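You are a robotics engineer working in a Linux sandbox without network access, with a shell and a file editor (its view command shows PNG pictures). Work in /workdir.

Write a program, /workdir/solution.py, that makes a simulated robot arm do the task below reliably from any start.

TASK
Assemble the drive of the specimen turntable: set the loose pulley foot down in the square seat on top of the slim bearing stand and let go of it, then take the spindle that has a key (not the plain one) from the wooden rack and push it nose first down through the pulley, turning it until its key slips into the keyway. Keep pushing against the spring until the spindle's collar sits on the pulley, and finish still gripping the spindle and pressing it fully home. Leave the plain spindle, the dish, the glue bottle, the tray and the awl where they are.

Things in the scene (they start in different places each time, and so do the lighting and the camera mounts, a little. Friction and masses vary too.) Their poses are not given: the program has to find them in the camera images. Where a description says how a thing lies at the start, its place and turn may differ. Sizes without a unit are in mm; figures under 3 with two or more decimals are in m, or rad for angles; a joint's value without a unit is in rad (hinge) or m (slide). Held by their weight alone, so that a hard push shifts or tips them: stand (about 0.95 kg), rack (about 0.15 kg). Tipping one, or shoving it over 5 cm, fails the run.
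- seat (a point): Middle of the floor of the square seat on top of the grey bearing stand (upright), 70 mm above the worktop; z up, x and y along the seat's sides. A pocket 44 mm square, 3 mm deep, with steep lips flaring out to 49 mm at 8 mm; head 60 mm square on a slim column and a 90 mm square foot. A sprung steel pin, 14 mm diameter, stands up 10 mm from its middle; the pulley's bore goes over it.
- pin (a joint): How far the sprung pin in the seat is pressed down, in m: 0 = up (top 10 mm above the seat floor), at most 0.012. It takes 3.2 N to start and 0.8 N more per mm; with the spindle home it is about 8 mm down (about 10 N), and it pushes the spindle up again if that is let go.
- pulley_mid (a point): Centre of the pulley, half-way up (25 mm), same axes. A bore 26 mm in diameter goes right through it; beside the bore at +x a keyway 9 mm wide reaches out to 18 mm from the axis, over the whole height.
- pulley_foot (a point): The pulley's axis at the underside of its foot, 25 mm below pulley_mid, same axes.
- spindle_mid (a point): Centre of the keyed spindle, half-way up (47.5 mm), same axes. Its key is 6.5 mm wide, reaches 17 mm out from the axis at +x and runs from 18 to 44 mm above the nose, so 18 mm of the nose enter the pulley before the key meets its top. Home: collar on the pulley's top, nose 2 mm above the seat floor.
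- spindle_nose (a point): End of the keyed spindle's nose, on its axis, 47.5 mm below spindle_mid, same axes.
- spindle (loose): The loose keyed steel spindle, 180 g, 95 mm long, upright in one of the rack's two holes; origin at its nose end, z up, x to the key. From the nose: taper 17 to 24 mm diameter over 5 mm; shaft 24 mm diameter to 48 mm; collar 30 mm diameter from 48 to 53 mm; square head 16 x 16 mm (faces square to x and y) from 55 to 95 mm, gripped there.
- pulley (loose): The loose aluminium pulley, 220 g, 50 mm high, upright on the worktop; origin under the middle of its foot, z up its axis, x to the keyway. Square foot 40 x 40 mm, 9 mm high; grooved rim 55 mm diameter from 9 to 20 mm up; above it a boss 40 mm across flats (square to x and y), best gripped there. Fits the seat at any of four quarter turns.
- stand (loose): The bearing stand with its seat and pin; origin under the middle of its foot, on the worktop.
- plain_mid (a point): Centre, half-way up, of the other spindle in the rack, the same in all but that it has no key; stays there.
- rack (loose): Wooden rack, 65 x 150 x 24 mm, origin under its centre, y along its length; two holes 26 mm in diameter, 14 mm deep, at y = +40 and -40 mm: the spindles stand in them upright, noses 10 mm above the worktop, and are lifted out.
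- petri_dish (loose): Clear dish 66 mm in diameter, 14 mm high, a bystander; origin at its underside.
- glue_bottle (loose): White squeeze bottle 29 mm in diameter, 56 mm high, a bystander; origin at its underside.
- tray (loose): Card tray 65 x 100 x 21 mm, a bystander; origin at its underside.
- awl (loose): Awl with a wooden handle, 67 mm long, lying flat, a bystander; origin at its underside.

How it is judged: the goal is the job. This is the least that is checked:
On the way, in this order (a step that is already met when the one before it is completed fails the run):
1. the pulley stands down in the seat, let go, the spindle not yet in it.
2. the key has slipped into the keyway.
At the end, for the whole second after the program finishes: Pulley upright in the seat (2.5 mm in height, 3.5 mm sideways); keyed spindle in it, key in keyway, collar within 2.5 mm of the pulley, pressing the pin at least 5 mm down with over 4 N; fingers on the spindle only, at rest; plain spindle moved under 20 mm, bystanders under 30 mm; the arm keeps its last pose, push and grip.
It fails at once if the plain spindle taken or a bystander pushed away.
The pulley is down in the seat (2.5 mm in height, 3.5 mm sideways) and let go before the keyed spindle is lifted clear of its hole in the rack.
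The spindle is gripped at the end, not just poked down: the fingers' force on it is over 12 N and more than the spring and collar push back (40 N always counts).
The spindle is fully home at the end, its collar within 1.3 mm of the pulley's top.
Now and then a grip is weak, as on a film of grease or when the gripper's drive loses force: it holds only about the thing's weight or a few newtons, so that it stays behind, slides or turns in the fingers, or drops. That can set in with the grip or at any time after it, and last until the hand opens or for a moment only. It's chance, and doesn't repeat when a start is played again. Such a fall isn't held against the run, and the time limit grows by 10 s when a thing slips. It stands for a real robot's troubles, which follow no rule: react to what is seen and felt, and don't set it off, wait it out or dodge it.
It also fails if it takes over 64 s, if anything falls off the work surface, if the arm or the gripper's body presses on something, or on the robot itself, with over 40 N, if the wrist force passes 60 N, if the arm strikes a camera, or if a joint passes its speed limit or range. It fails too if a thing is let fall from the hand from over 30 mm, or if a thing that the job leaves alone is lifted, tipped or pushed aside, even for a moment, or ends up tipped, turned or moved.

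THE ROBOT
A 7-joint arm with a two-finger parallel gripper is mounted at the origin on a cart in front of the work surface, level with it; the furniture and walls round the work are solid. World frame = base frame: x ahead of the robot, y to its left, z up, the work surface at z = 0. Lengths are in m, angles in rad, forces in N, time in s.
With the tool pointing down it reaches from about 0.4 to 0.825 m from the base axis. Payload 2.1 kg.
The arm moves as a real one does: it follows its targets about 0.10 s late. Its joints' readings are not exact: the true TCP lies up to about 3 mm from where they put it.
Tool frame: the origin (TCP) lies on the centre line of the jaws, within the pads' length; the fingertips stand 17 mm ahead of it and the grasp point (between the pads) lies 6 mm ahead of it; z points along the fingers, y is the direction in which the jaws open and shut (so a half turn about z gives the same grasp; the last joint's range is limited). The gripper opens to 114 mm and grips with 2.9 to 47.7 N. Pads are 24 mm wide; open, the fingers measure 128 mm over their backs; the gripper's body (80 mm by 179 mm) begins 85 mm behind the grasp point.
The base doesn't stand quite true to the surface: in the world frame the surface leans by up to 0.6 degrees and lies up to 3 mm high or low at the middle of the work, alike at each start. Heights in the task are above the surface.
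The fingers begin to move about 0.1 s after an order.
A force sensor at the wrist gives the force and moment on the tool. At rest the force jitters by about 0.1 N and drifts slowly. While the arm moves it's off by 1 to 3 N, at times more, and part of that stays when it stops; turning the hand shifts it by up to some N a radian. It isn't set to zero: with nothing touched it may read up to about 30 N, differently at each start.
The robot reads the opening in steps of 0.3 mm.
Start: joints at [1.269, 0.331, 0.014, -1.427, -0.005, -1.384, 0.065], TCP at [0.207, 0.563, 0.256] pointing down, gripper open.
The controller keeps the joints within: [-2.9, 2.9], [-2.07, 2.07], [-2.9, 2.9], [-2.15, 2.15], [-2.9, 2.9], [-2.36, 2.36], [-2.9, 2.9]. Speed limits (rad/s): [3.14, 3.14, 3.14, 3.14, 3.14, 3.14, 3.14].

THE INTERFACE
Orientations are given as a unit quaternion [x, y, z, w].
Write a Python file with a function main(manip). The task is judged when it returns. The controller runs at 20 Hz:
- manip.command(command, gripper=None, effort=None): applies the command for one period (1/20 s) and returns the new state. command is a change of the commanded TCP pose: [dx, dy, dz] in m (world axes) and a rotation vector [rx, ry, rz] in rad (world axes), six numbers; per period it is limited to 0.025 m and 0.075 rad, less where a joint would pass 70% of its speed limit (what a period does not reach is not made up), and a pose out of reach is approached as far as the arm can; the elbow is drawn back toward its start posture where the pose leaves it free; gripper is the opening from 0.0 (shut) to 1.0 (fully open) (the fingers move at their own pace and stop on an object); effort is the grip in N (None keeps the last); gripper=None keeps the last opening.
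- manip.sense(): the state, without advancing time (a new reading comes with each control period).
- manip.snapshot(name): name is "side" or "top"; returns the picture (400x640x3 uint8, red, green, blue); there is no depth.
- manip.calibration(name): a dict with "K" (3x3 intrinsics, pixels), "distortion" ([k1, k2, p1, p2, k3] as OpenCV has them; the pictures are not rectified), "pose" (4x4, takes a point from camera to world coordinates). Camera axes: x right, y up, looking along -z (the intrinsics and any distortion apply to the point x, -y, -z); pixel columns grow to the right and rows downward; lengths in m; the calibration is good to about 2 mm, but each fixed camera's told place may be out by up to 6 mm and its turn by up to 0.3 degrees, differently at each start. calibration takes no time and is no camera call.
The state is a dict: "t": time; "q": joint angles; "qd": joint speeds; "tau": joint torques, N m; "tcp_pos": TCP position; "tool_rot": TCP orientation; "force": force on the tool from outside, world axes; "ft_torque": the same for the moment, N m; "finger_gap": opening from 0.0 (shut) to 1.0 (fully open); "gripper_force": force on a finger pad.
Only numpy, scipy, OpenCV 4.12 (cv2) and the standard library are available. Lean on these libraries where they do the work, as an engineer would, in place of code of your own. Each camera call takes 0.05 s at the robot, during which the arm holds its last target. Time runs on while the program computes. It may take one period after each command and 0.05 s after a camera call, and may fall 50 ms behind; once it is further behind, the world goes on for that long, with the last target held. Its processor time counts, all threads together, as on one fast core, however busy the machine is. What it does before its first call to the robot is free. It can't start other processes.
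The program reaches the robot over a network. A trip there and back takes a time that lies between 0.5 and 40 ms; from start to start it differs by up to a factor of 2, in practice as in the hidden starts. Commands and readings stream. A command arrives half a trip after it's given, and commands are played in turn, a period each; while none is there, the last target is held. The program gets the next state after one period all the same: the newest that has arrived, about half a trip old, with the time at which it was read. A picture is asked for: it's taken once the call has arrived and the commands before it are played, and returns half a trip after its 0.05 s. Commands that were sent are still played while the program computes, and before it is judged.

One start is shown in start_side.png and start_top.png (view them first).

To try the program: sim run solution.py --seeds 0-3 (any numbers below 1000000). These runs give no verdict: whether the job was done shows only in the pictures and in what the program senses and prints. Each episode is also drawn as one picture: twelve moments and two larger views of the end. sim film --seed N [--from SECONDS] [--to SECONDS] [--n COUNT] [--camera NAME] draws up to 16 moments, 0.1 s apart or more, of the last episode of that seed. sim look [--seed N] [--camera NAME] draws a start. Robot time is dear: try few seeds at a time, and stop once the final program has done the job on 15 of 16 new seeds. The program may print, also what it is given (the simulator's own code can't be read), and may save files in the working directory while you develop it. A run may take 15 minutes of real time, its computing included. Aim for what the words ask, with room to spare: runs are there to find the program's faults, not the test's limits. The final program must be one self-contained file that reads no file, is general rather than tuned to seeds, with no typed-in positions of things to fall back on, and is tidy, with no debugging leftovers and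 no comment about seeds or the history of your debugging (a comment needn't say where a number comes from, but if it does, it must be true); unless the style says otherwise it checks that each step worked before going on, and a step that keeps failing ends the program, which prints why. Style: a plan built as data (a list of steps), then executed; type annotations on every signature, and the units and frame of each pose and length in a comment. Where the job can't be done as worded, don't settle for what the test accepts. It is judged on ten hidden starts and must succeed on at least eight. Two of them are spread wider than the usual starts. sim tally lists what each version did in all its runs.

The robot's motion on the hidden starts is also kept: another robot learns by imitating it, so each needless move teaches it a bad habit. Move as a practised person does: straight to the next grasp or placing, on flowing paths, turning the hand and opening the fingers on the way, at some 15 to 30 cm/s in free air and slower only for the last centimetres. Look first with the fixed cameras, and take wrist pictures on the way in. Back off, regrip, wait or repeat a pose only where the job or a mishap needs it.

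View /workdir/start_side.png

View /workdir/start_top.png

```bash
cd /workdir; ls -la; sim --help; sim run --help; sim look --help; sim film --help; nproc; python -V
```

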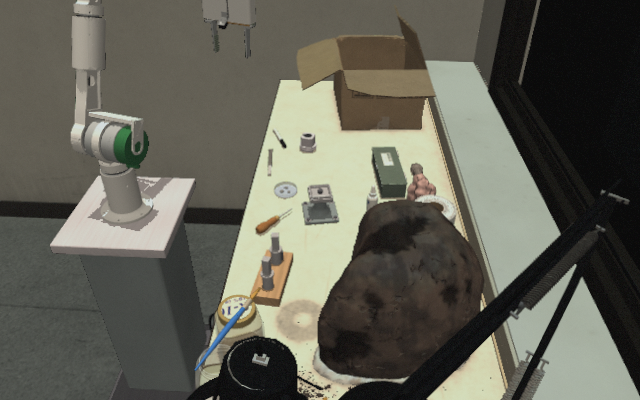

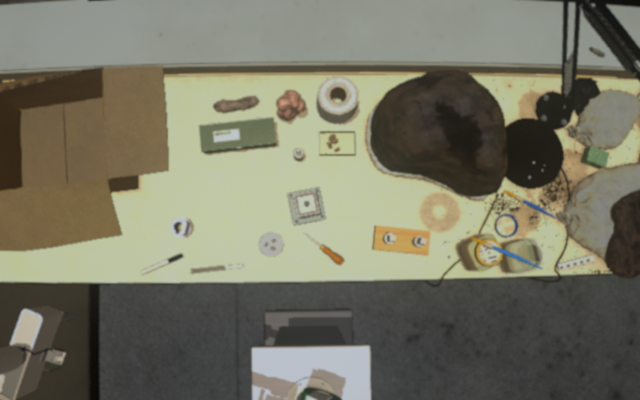

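```text
total 644
drwxr-xr-x  3 agent agent   4096 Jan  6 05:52 .
drwxr-xr-x 23 root  root    4096 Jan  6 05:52 ..
drwxr-xr-x  2 agent agent   4096 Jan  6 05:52 pics
-rw-r--r--  1 agent agent 371792 Jan  1  1970 start_side.png
-rw-r--r--  1 agent agent 274176 Jan  1  1970 start_top.png
usage: sim [-h] {run,look,film,tally} ...

positional arguments:
  {run,look,film,tally}

options:
  -h, --help            show this help message and exit
usage: sim run [-h] [--seeds SEEDS] [--film] program

positional arguments:
  program

options:
  -h, --help     show this help message and exit
  --seeds SEEDS
  --film
usage: sim look [-h] [--seed SEED] [--camera CAMERA]

options:
  -h, --help       show this help message and exit
  --seed SEED
  --camera CAMERA
usage: sim film [-h] [--seed SEED] [--from START] [--to STOP] [--n N]
                [--camera CAMERA]

options:
  -h, --help       show this help message and exit
  --seed SEED
  --from START
  --to STOP
  --n N
  --camera CAMERA
4
Python 3.13.15
```

```bash
cd /workdir; mkdir -p data; cat > grab.py <<'E'
import numpy as np, cv2, pickle, time, os
def main(manip):
    s=manip.sense(); print(s)
    d={'state':s}
    for n in ('side','top'):
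        d[n+'_cal']=manip.calibration(n)
        d[n]=[manip.snapshot(n) for _ in range(4)]
        print(d[n+'_cal'])
    print(manip.sense()['t'])
    k=len(os.listdir('data'))
    pickle.dump(d,open(f'data/g{k}.pkl','wb'))
E
sim run grab.py --seeds 0-1; ls data pics; sim tally; sim look --seed 2; python -c "import matplotlib, PIL"
```

```text
seed 0: ran (1.72 s)
  peaks (forces smoothed over 0.04 s; joint_speed as a share of its limit): {'wrist_N': 0.19, 'joint_speed': 0.0}
  printed:
    {'t': 0.0, 'q': array([ 1.26807120e+00,  3.34752958e-01,  1.73129096e-02, -1.43147657e+00,
           -1.38437857e-04, -1.38024006e+00,  6.56389039e-02]), 'qd': array([-8.66560593e-04,  3.38701941e-03, -9.07694204e-05, -4.40389155e-03,
            1.16873381e-03, -1.56759858e-03,  6.76520611e-04]), 'tau': array([  0.0748602 , -19.28191682,  -0.80544923,  10.03794975,
            -0.40307028,  -0.02901059,   0.06808384]), 'tcp_pos': array([0.20475196, 0.5636147 , 0.25089812]), 'tool_rot': array([ 8.19978985e-01,  5.72381801e-01, -3.62020084e-03, -6.57806545e-04]), 'force': array([  4.18001755,   7.89473377, -13.21479512]), 'ft_torque': array([ 0.19381615, -0.24975384, -0.08921482]), 'gripper_force': 0.0, 'finger_gap': 1.0000176149374669}
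    {'K': array([[514.56878843,   0.        , 324.87715736],
           [  0.        , 514.56878843, 195.9867761 ],
           [  0.        ,   0.        ,   1.        ]]), 'distortion': array([-0.07699643,  0.        ,  0.        ,  0.        ,  0.        ]), 'pose': array([[ 0.99981693,  0.0187059 ,  0.00402343,  0.54067288],
           [-0.00742108,  0.57293153, -0.81956964, -1.07812328],
           [-0.01763594,  0.81938975,  0.57296546,  0.82409099],
           [ 0.        ,  0.        ,  0.        ,  1.        ]])}
    {'K': array([[504.98477982,   0.        , 314.67641709],
           [  0.        , 504.98477982, 197.47563814],
           [  0.        ,   0.        ,   1.        ]]), 'distortion': array([-0.11898992,  0.        ,  0.        ,  0.        ,  0.        ]), 'pose': array([[ 0.00265983,  0.9938529 , -0.11067675,  0.40973488],
           [-0.9999953 ,  0.00247507, -0.00180678,  0.01550202],
           [-0.00152174,  0.11068104,  0.99385481,  1.38057772],
           [ 0.        ,  0.        ,  0.        ,  1.        ]])}
    0.4167
seed 1: ran (1.72 s)
  peaks (forces smoothed over 0.04 s; joint_speed as a share of its limit): {'wrist_N': 0.19, 'joint_speed': 0.0}
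  printed:
    {'t': 0.0, 'q': array([ 1.26807258e+00,  3.34754226e-01,  1.73109800e-02, -1.43147795e+00,
           -1.38046992e-04, -1.38023640e+00,  6.56361690e-02]), 'qd': array([-0.00071041,  0.00378359,  0.00194653, -0.00348011,  0.00130278,
           -0.00237815,  0.00098245]), 'tau': array([ 8.25493280e-02, -1.92247024e+01, -7.77944163e-01,  1.01060571e+01,
           -3.52104383e-01, -7.03623817e-03,  6.71880185e-02]), 'tcp_pos': array([0.20475222, 0.56361517, 0.2508968 ]), 'tool_rot': array([ 8.19978354e-01,  5.72382708e-01, -3.61973617e-03, -6.58036475e-04]), 'force': array([ 1.13718254, -7.62557053, -3.41029259]), 'ft_torque': array([-0.08296193,  0.02274392, -0.09013954]), 'gripper_force': 0.0, 'finger_gap': 1.0000176149374669}
    {'K': array([[514.56878843,   0.        , 324.87715736],
           [  0.        , 514.56878843, 195.9867761 ],
           [  0.        ,   0.        ,   1.        ]]), 'distortion': array([-0.07699643,  0.        ,  0.        ,  0.        ,  0.        ]), 'pose': array([[ 0.99987379, -0.00209404,  0.01574831,  0.55821965],
           [ 0.01386864,  0.59858564, -0.80093876, -1.07320967],
           [-0.00774952,  0.80105608,  0.59853913,  0.84733705],
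           [ 0.        ,  0.        ,  0.        ,  1.        ]])}
    {'K': array([[504.98477982,   0.        , 314.67641709],
           [  0.        , 504.98477982, 197.47563814],
           [  0.        ,   0.        ,   1.        ]]), 'distortion': array([-0.11898992,  0.        ,  0.        ,  0.        ,  0.        ]), 'pose': array([[-0.01925835,  0.99609392, -0.08617439,  0.40951799],
           [-0.99981332, -0.01905171,  0.00321975,  0.00482654],
           [ 0.0015654 ,  0.08622031,  0.99627487,  1.37605776],
           [ 0.        ,  0.        ,  0.        ,  1.        ]])}
    0.425
2 run
data:
g0.pkl
g1.pkl

pics:
version 1, grab.py: 2 runs, on seeds 0-1; peak wrist force 0 N, highest fall 0 mm, largest shift of a thing to be left alone 0 mm
The program as it stands hasn't run.
picture: /workdir/pics/look_1.png
Traceback (most recent call last):
  File "<string>", line 1, in <module>
    import matplotlib, PIL
ModuleNotFoundError: No module named 'matplotlib'
```

```bash
cd /workdir; cat > zoom.py <<'E'
import pickle,cv2,numpy as np,sys
def proj(cal,P):
    P=np.atleast_2d(P).astype(float);T=np.linalg.inv(cal['pose']);c=(P@T[:3,:3].T+T[:3,3])*[1,-1,-1]
    return cv2.projectPoints(c,np.zeros(3),np.zeros(3),cal['K'],cal['distortion'])[0][:,0]
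for k in sys.argv[1:]:
    d=pickle.load(open(f'data/g{k}.pkl','rb'))
    a=np.mean(d['top'],0).astype(np.uint8)[130:300,130:480]
    b=np.mean(d['side'],0).astype(np.uint8)[100:330,215:390]
    print(np.std(np.array(d['top'],float),0,ddof=1).mean(),np.std(np.array(d['side'],float),0,ddof=1).mean())
    cv2.imwrite(f'pics/z{k}t.png',cv2.resize(a,None,fx=4.5,fy=4.5,interpolation=cv2.INTER_CUBIC)[...,::-1])
    cv2.imwrite(f'pics/z{k}s.png',cv2.resize(b,None,fx=6,fy=6,interpolation=cv2.INTER_CUBIC)[...,::-1])
E
python zoom.py 0 1
```

View /workdir/pics/z0t.png

View /workdir/pics/z0s.png

View /workdir/pics/z1t.png

View /workdir/pics/z1s.png

View /workdir/pics/look_1.png

```text
0.4318231840787323 1.2074236003525591
0.44061047744932225 1.1782832740523754
```

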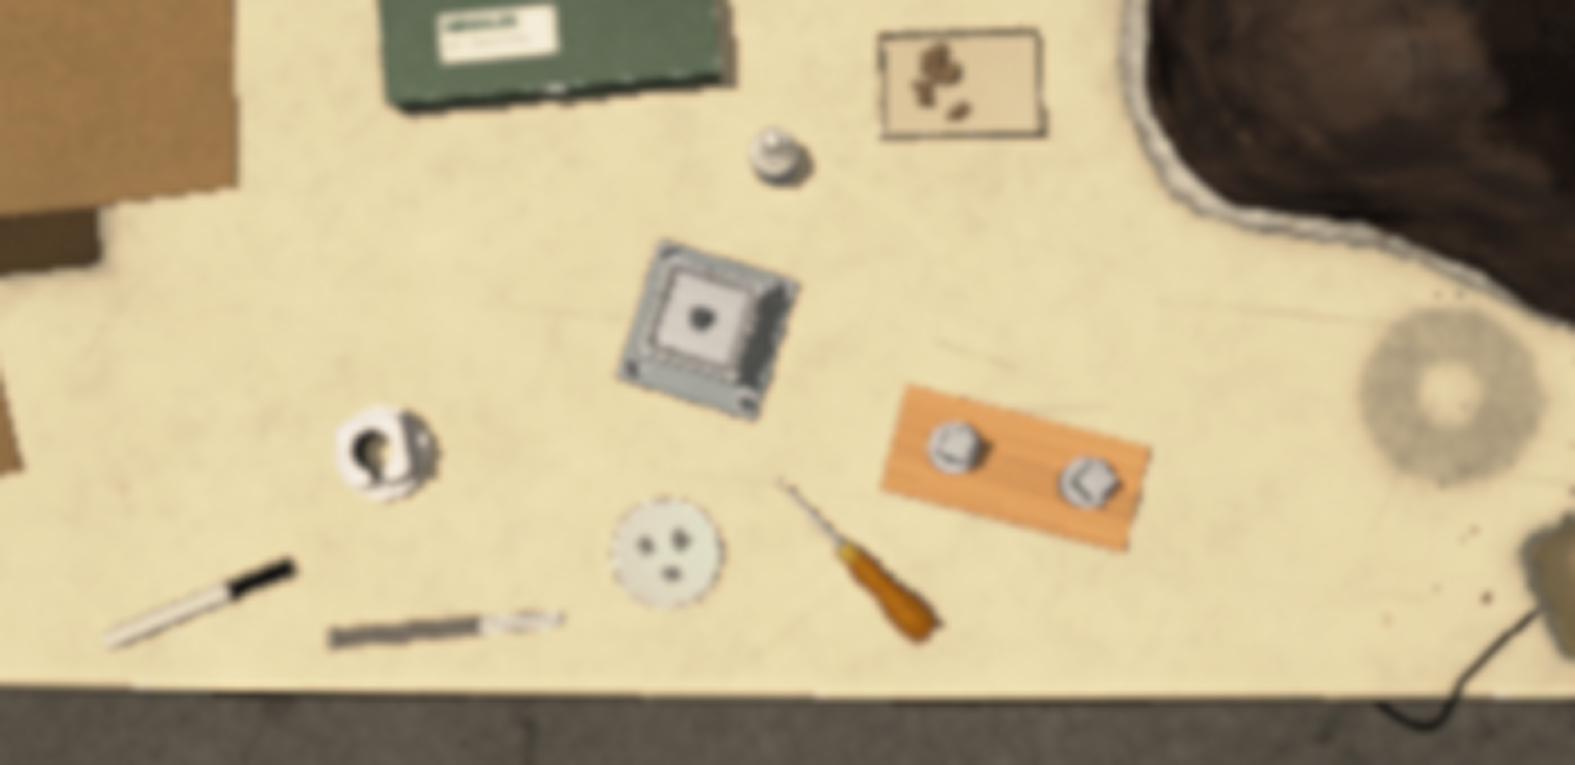

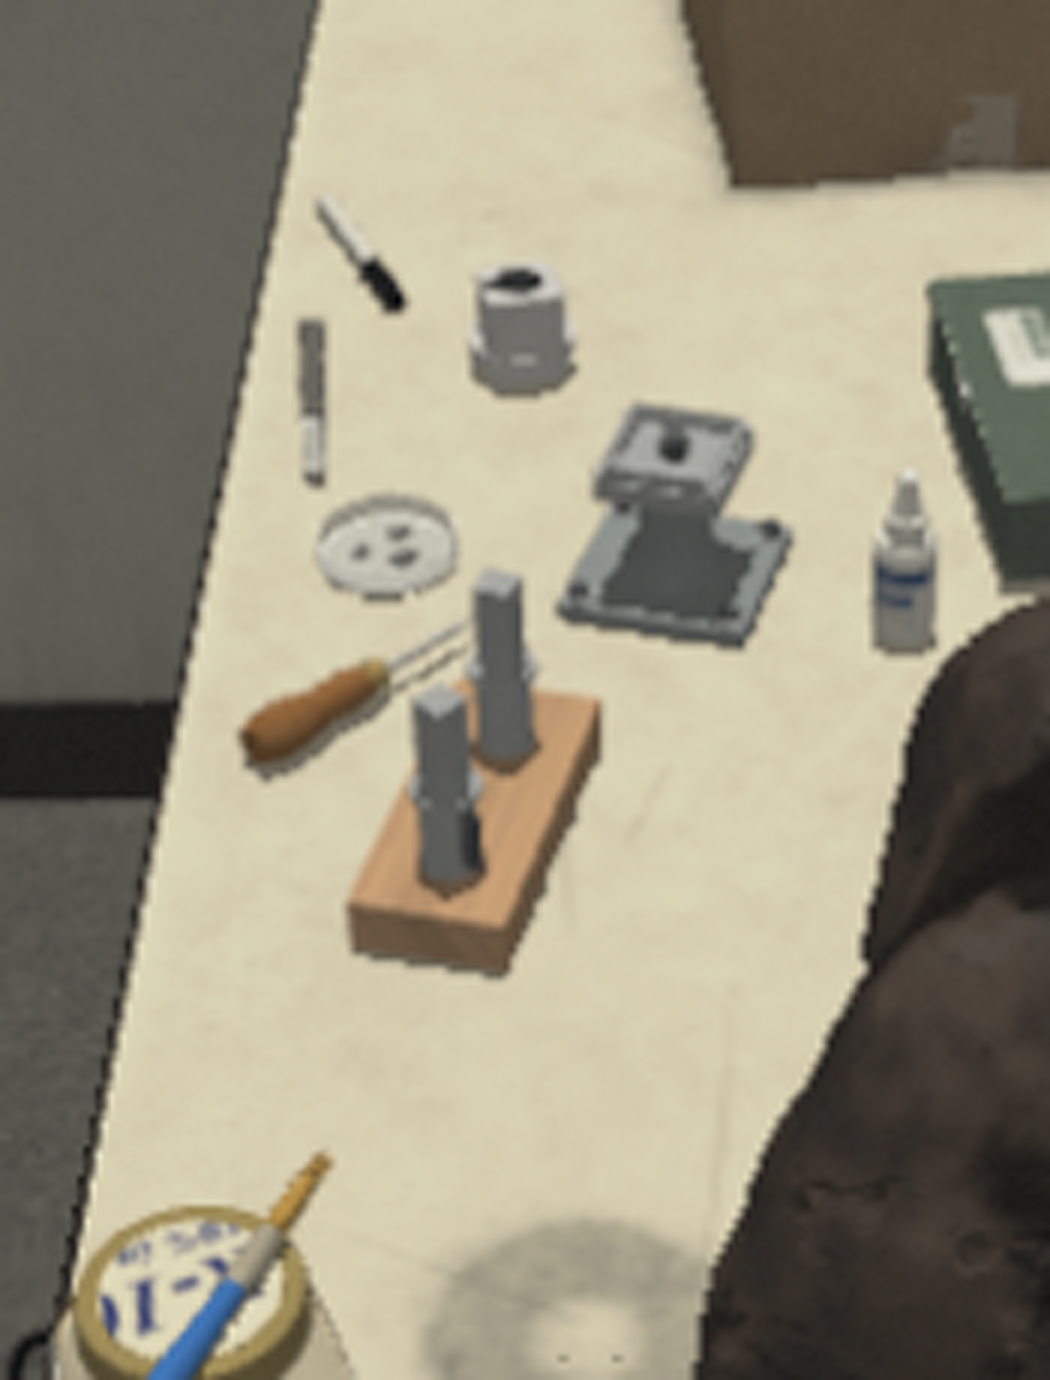

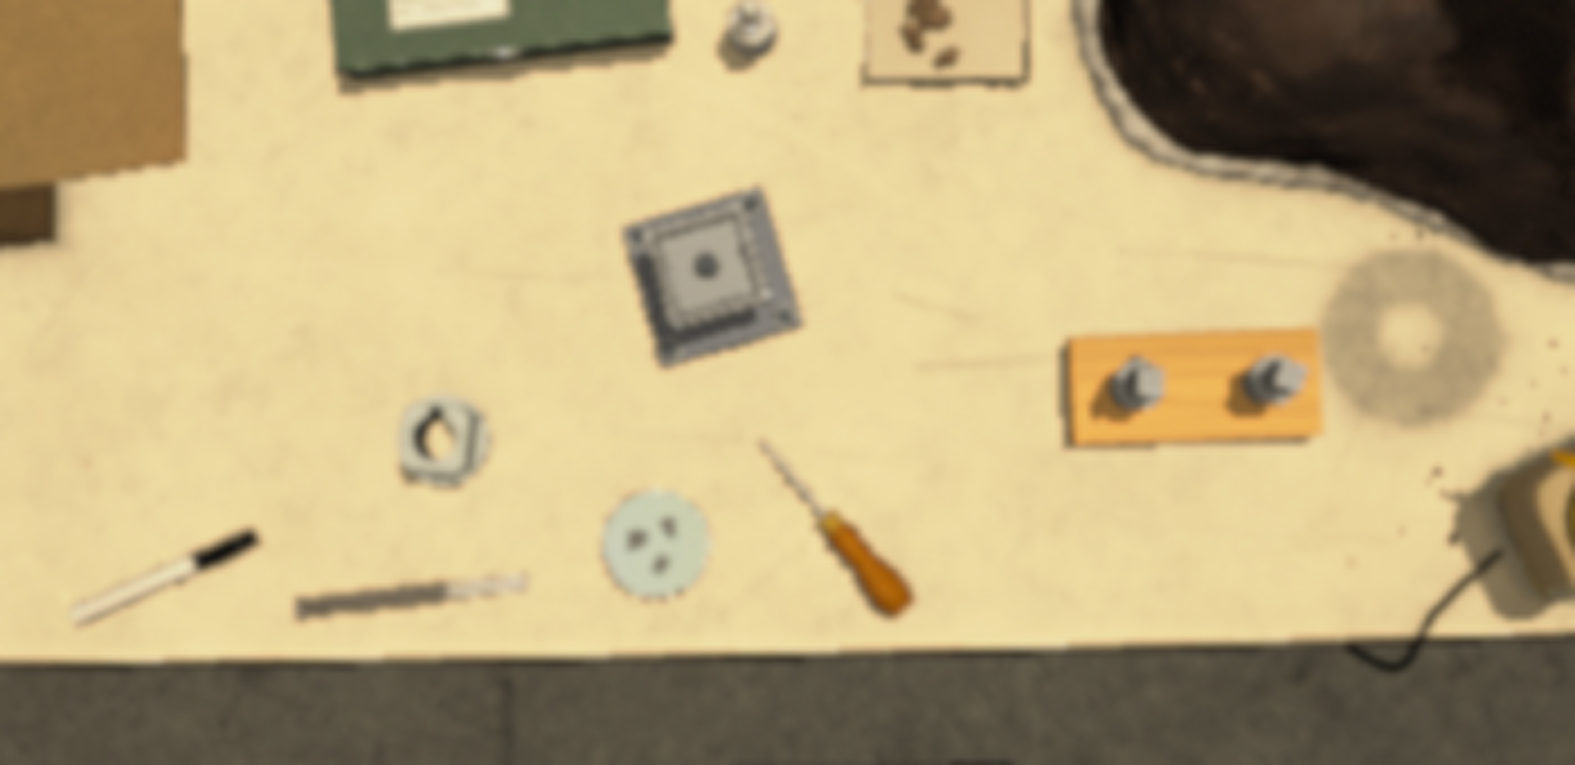

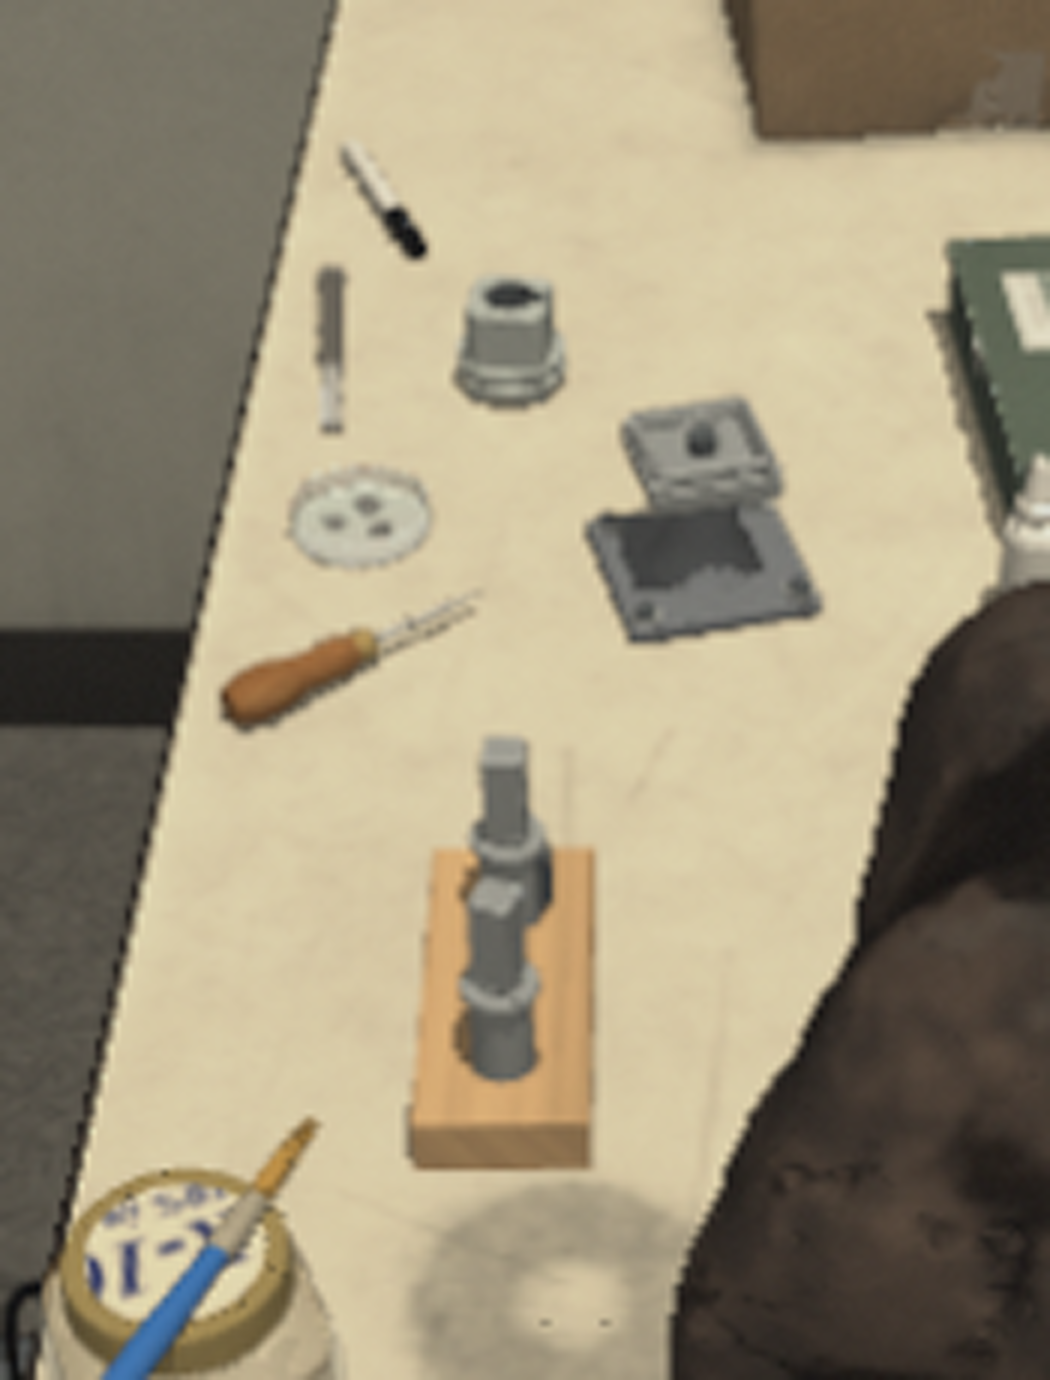

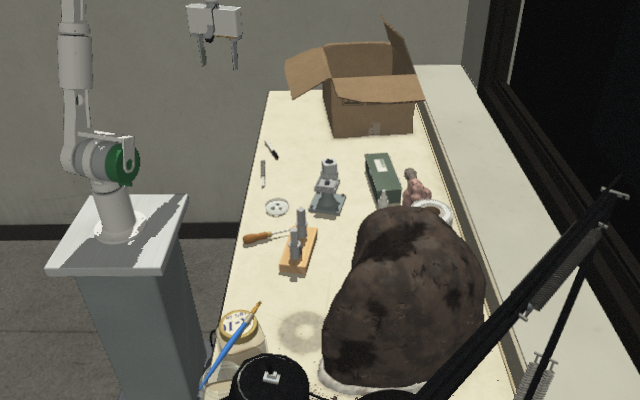

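```bash
cd /workdir; cat > grab.py <<'E'
import numpy as np, pickle, os
def main(manip):
    d={'state':manip.sense()}
    for n in ('side','top'):
        d[n+'_cal']=manip.calibration(n)
        d[n]=[manip.snapshot(n) for _ in range(3)]
    k=len(os.listdir('data'))
    pickle.dump(d,open(f'data/g{k}.pkl','wb'))
    print(k)
E
sim run grab.py --seeds 2-19 | grep -v peaks | tr '\n' ' '
cat > mont.py <<'E'
import pickle,cv2,numpy as np,sys
T=[];S=[]
for k in range(20):
    d=pickle.load(open(f'data/g{k}.pkl','rb'))
    T.append(cv2.resize(np.mean(d['top'],0).astype(np.uint8)[130:300,130:480],None,fx=1.4,fy=1.4,interpolation=cv2.INTER_CUBIC))
    S.append(cv2.resize(np.mean(d['side'],0).astype(np.uint8)[110:330,225:385],None,fx=2.4,fy=2.4,interpolation=cv2.INTER_CUBIC))
g=lambda L,n:np.vstack([np.hstack(L[i:i+n]) for i in range(0,len(L),n)])[...,::-1]
cv2.imwrite('pics/mt.png',g(T,4));cv2.imwrite('pics/ms0.png',g(S[:10],5));cv2.imwrite('pics/ms1.png',g(S[10:],5))
E
python mont.py
```

View /workdir/pics/mt.png

View /workdir/pics/ms0.png

View /workdir/pics/ms1.png

```text
seed 2: ran (1.62 s)   printed:     2 seed 3: ran (1.62 s)   printed:     3 seed 4: ran (1.62 s)   printed:     5 seed 5: ran (1.62 s)   printed:     4 seed 6: ran (1.62 s)   printed:     6 seed 7: ran (1.62 s)   printed:     7 seed 8: ran (1.62 s)   printed:     9 seed 9: ran (1.62 s)   printed:     8 seed 10: ran (1.62 s)   printed:     10 seed 11: ran (1.62 s)   printed:     11 seed 12: ran (1.61 s)   printed:     12 seed 13: ran (1.62 s)   printed:     13 seed 14: ran (1.62 s)   printed:     14 seed 15: ran (1.62 s)   printed:     15 seed 16: ran (1.62 s)   printed:     17 seed 17: ran (1.62 s)   printed:     16 seed 18: ran (1.62 s)   printed:     18 seed 19: ran (1.61 s)   printed:     19 18 run
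```

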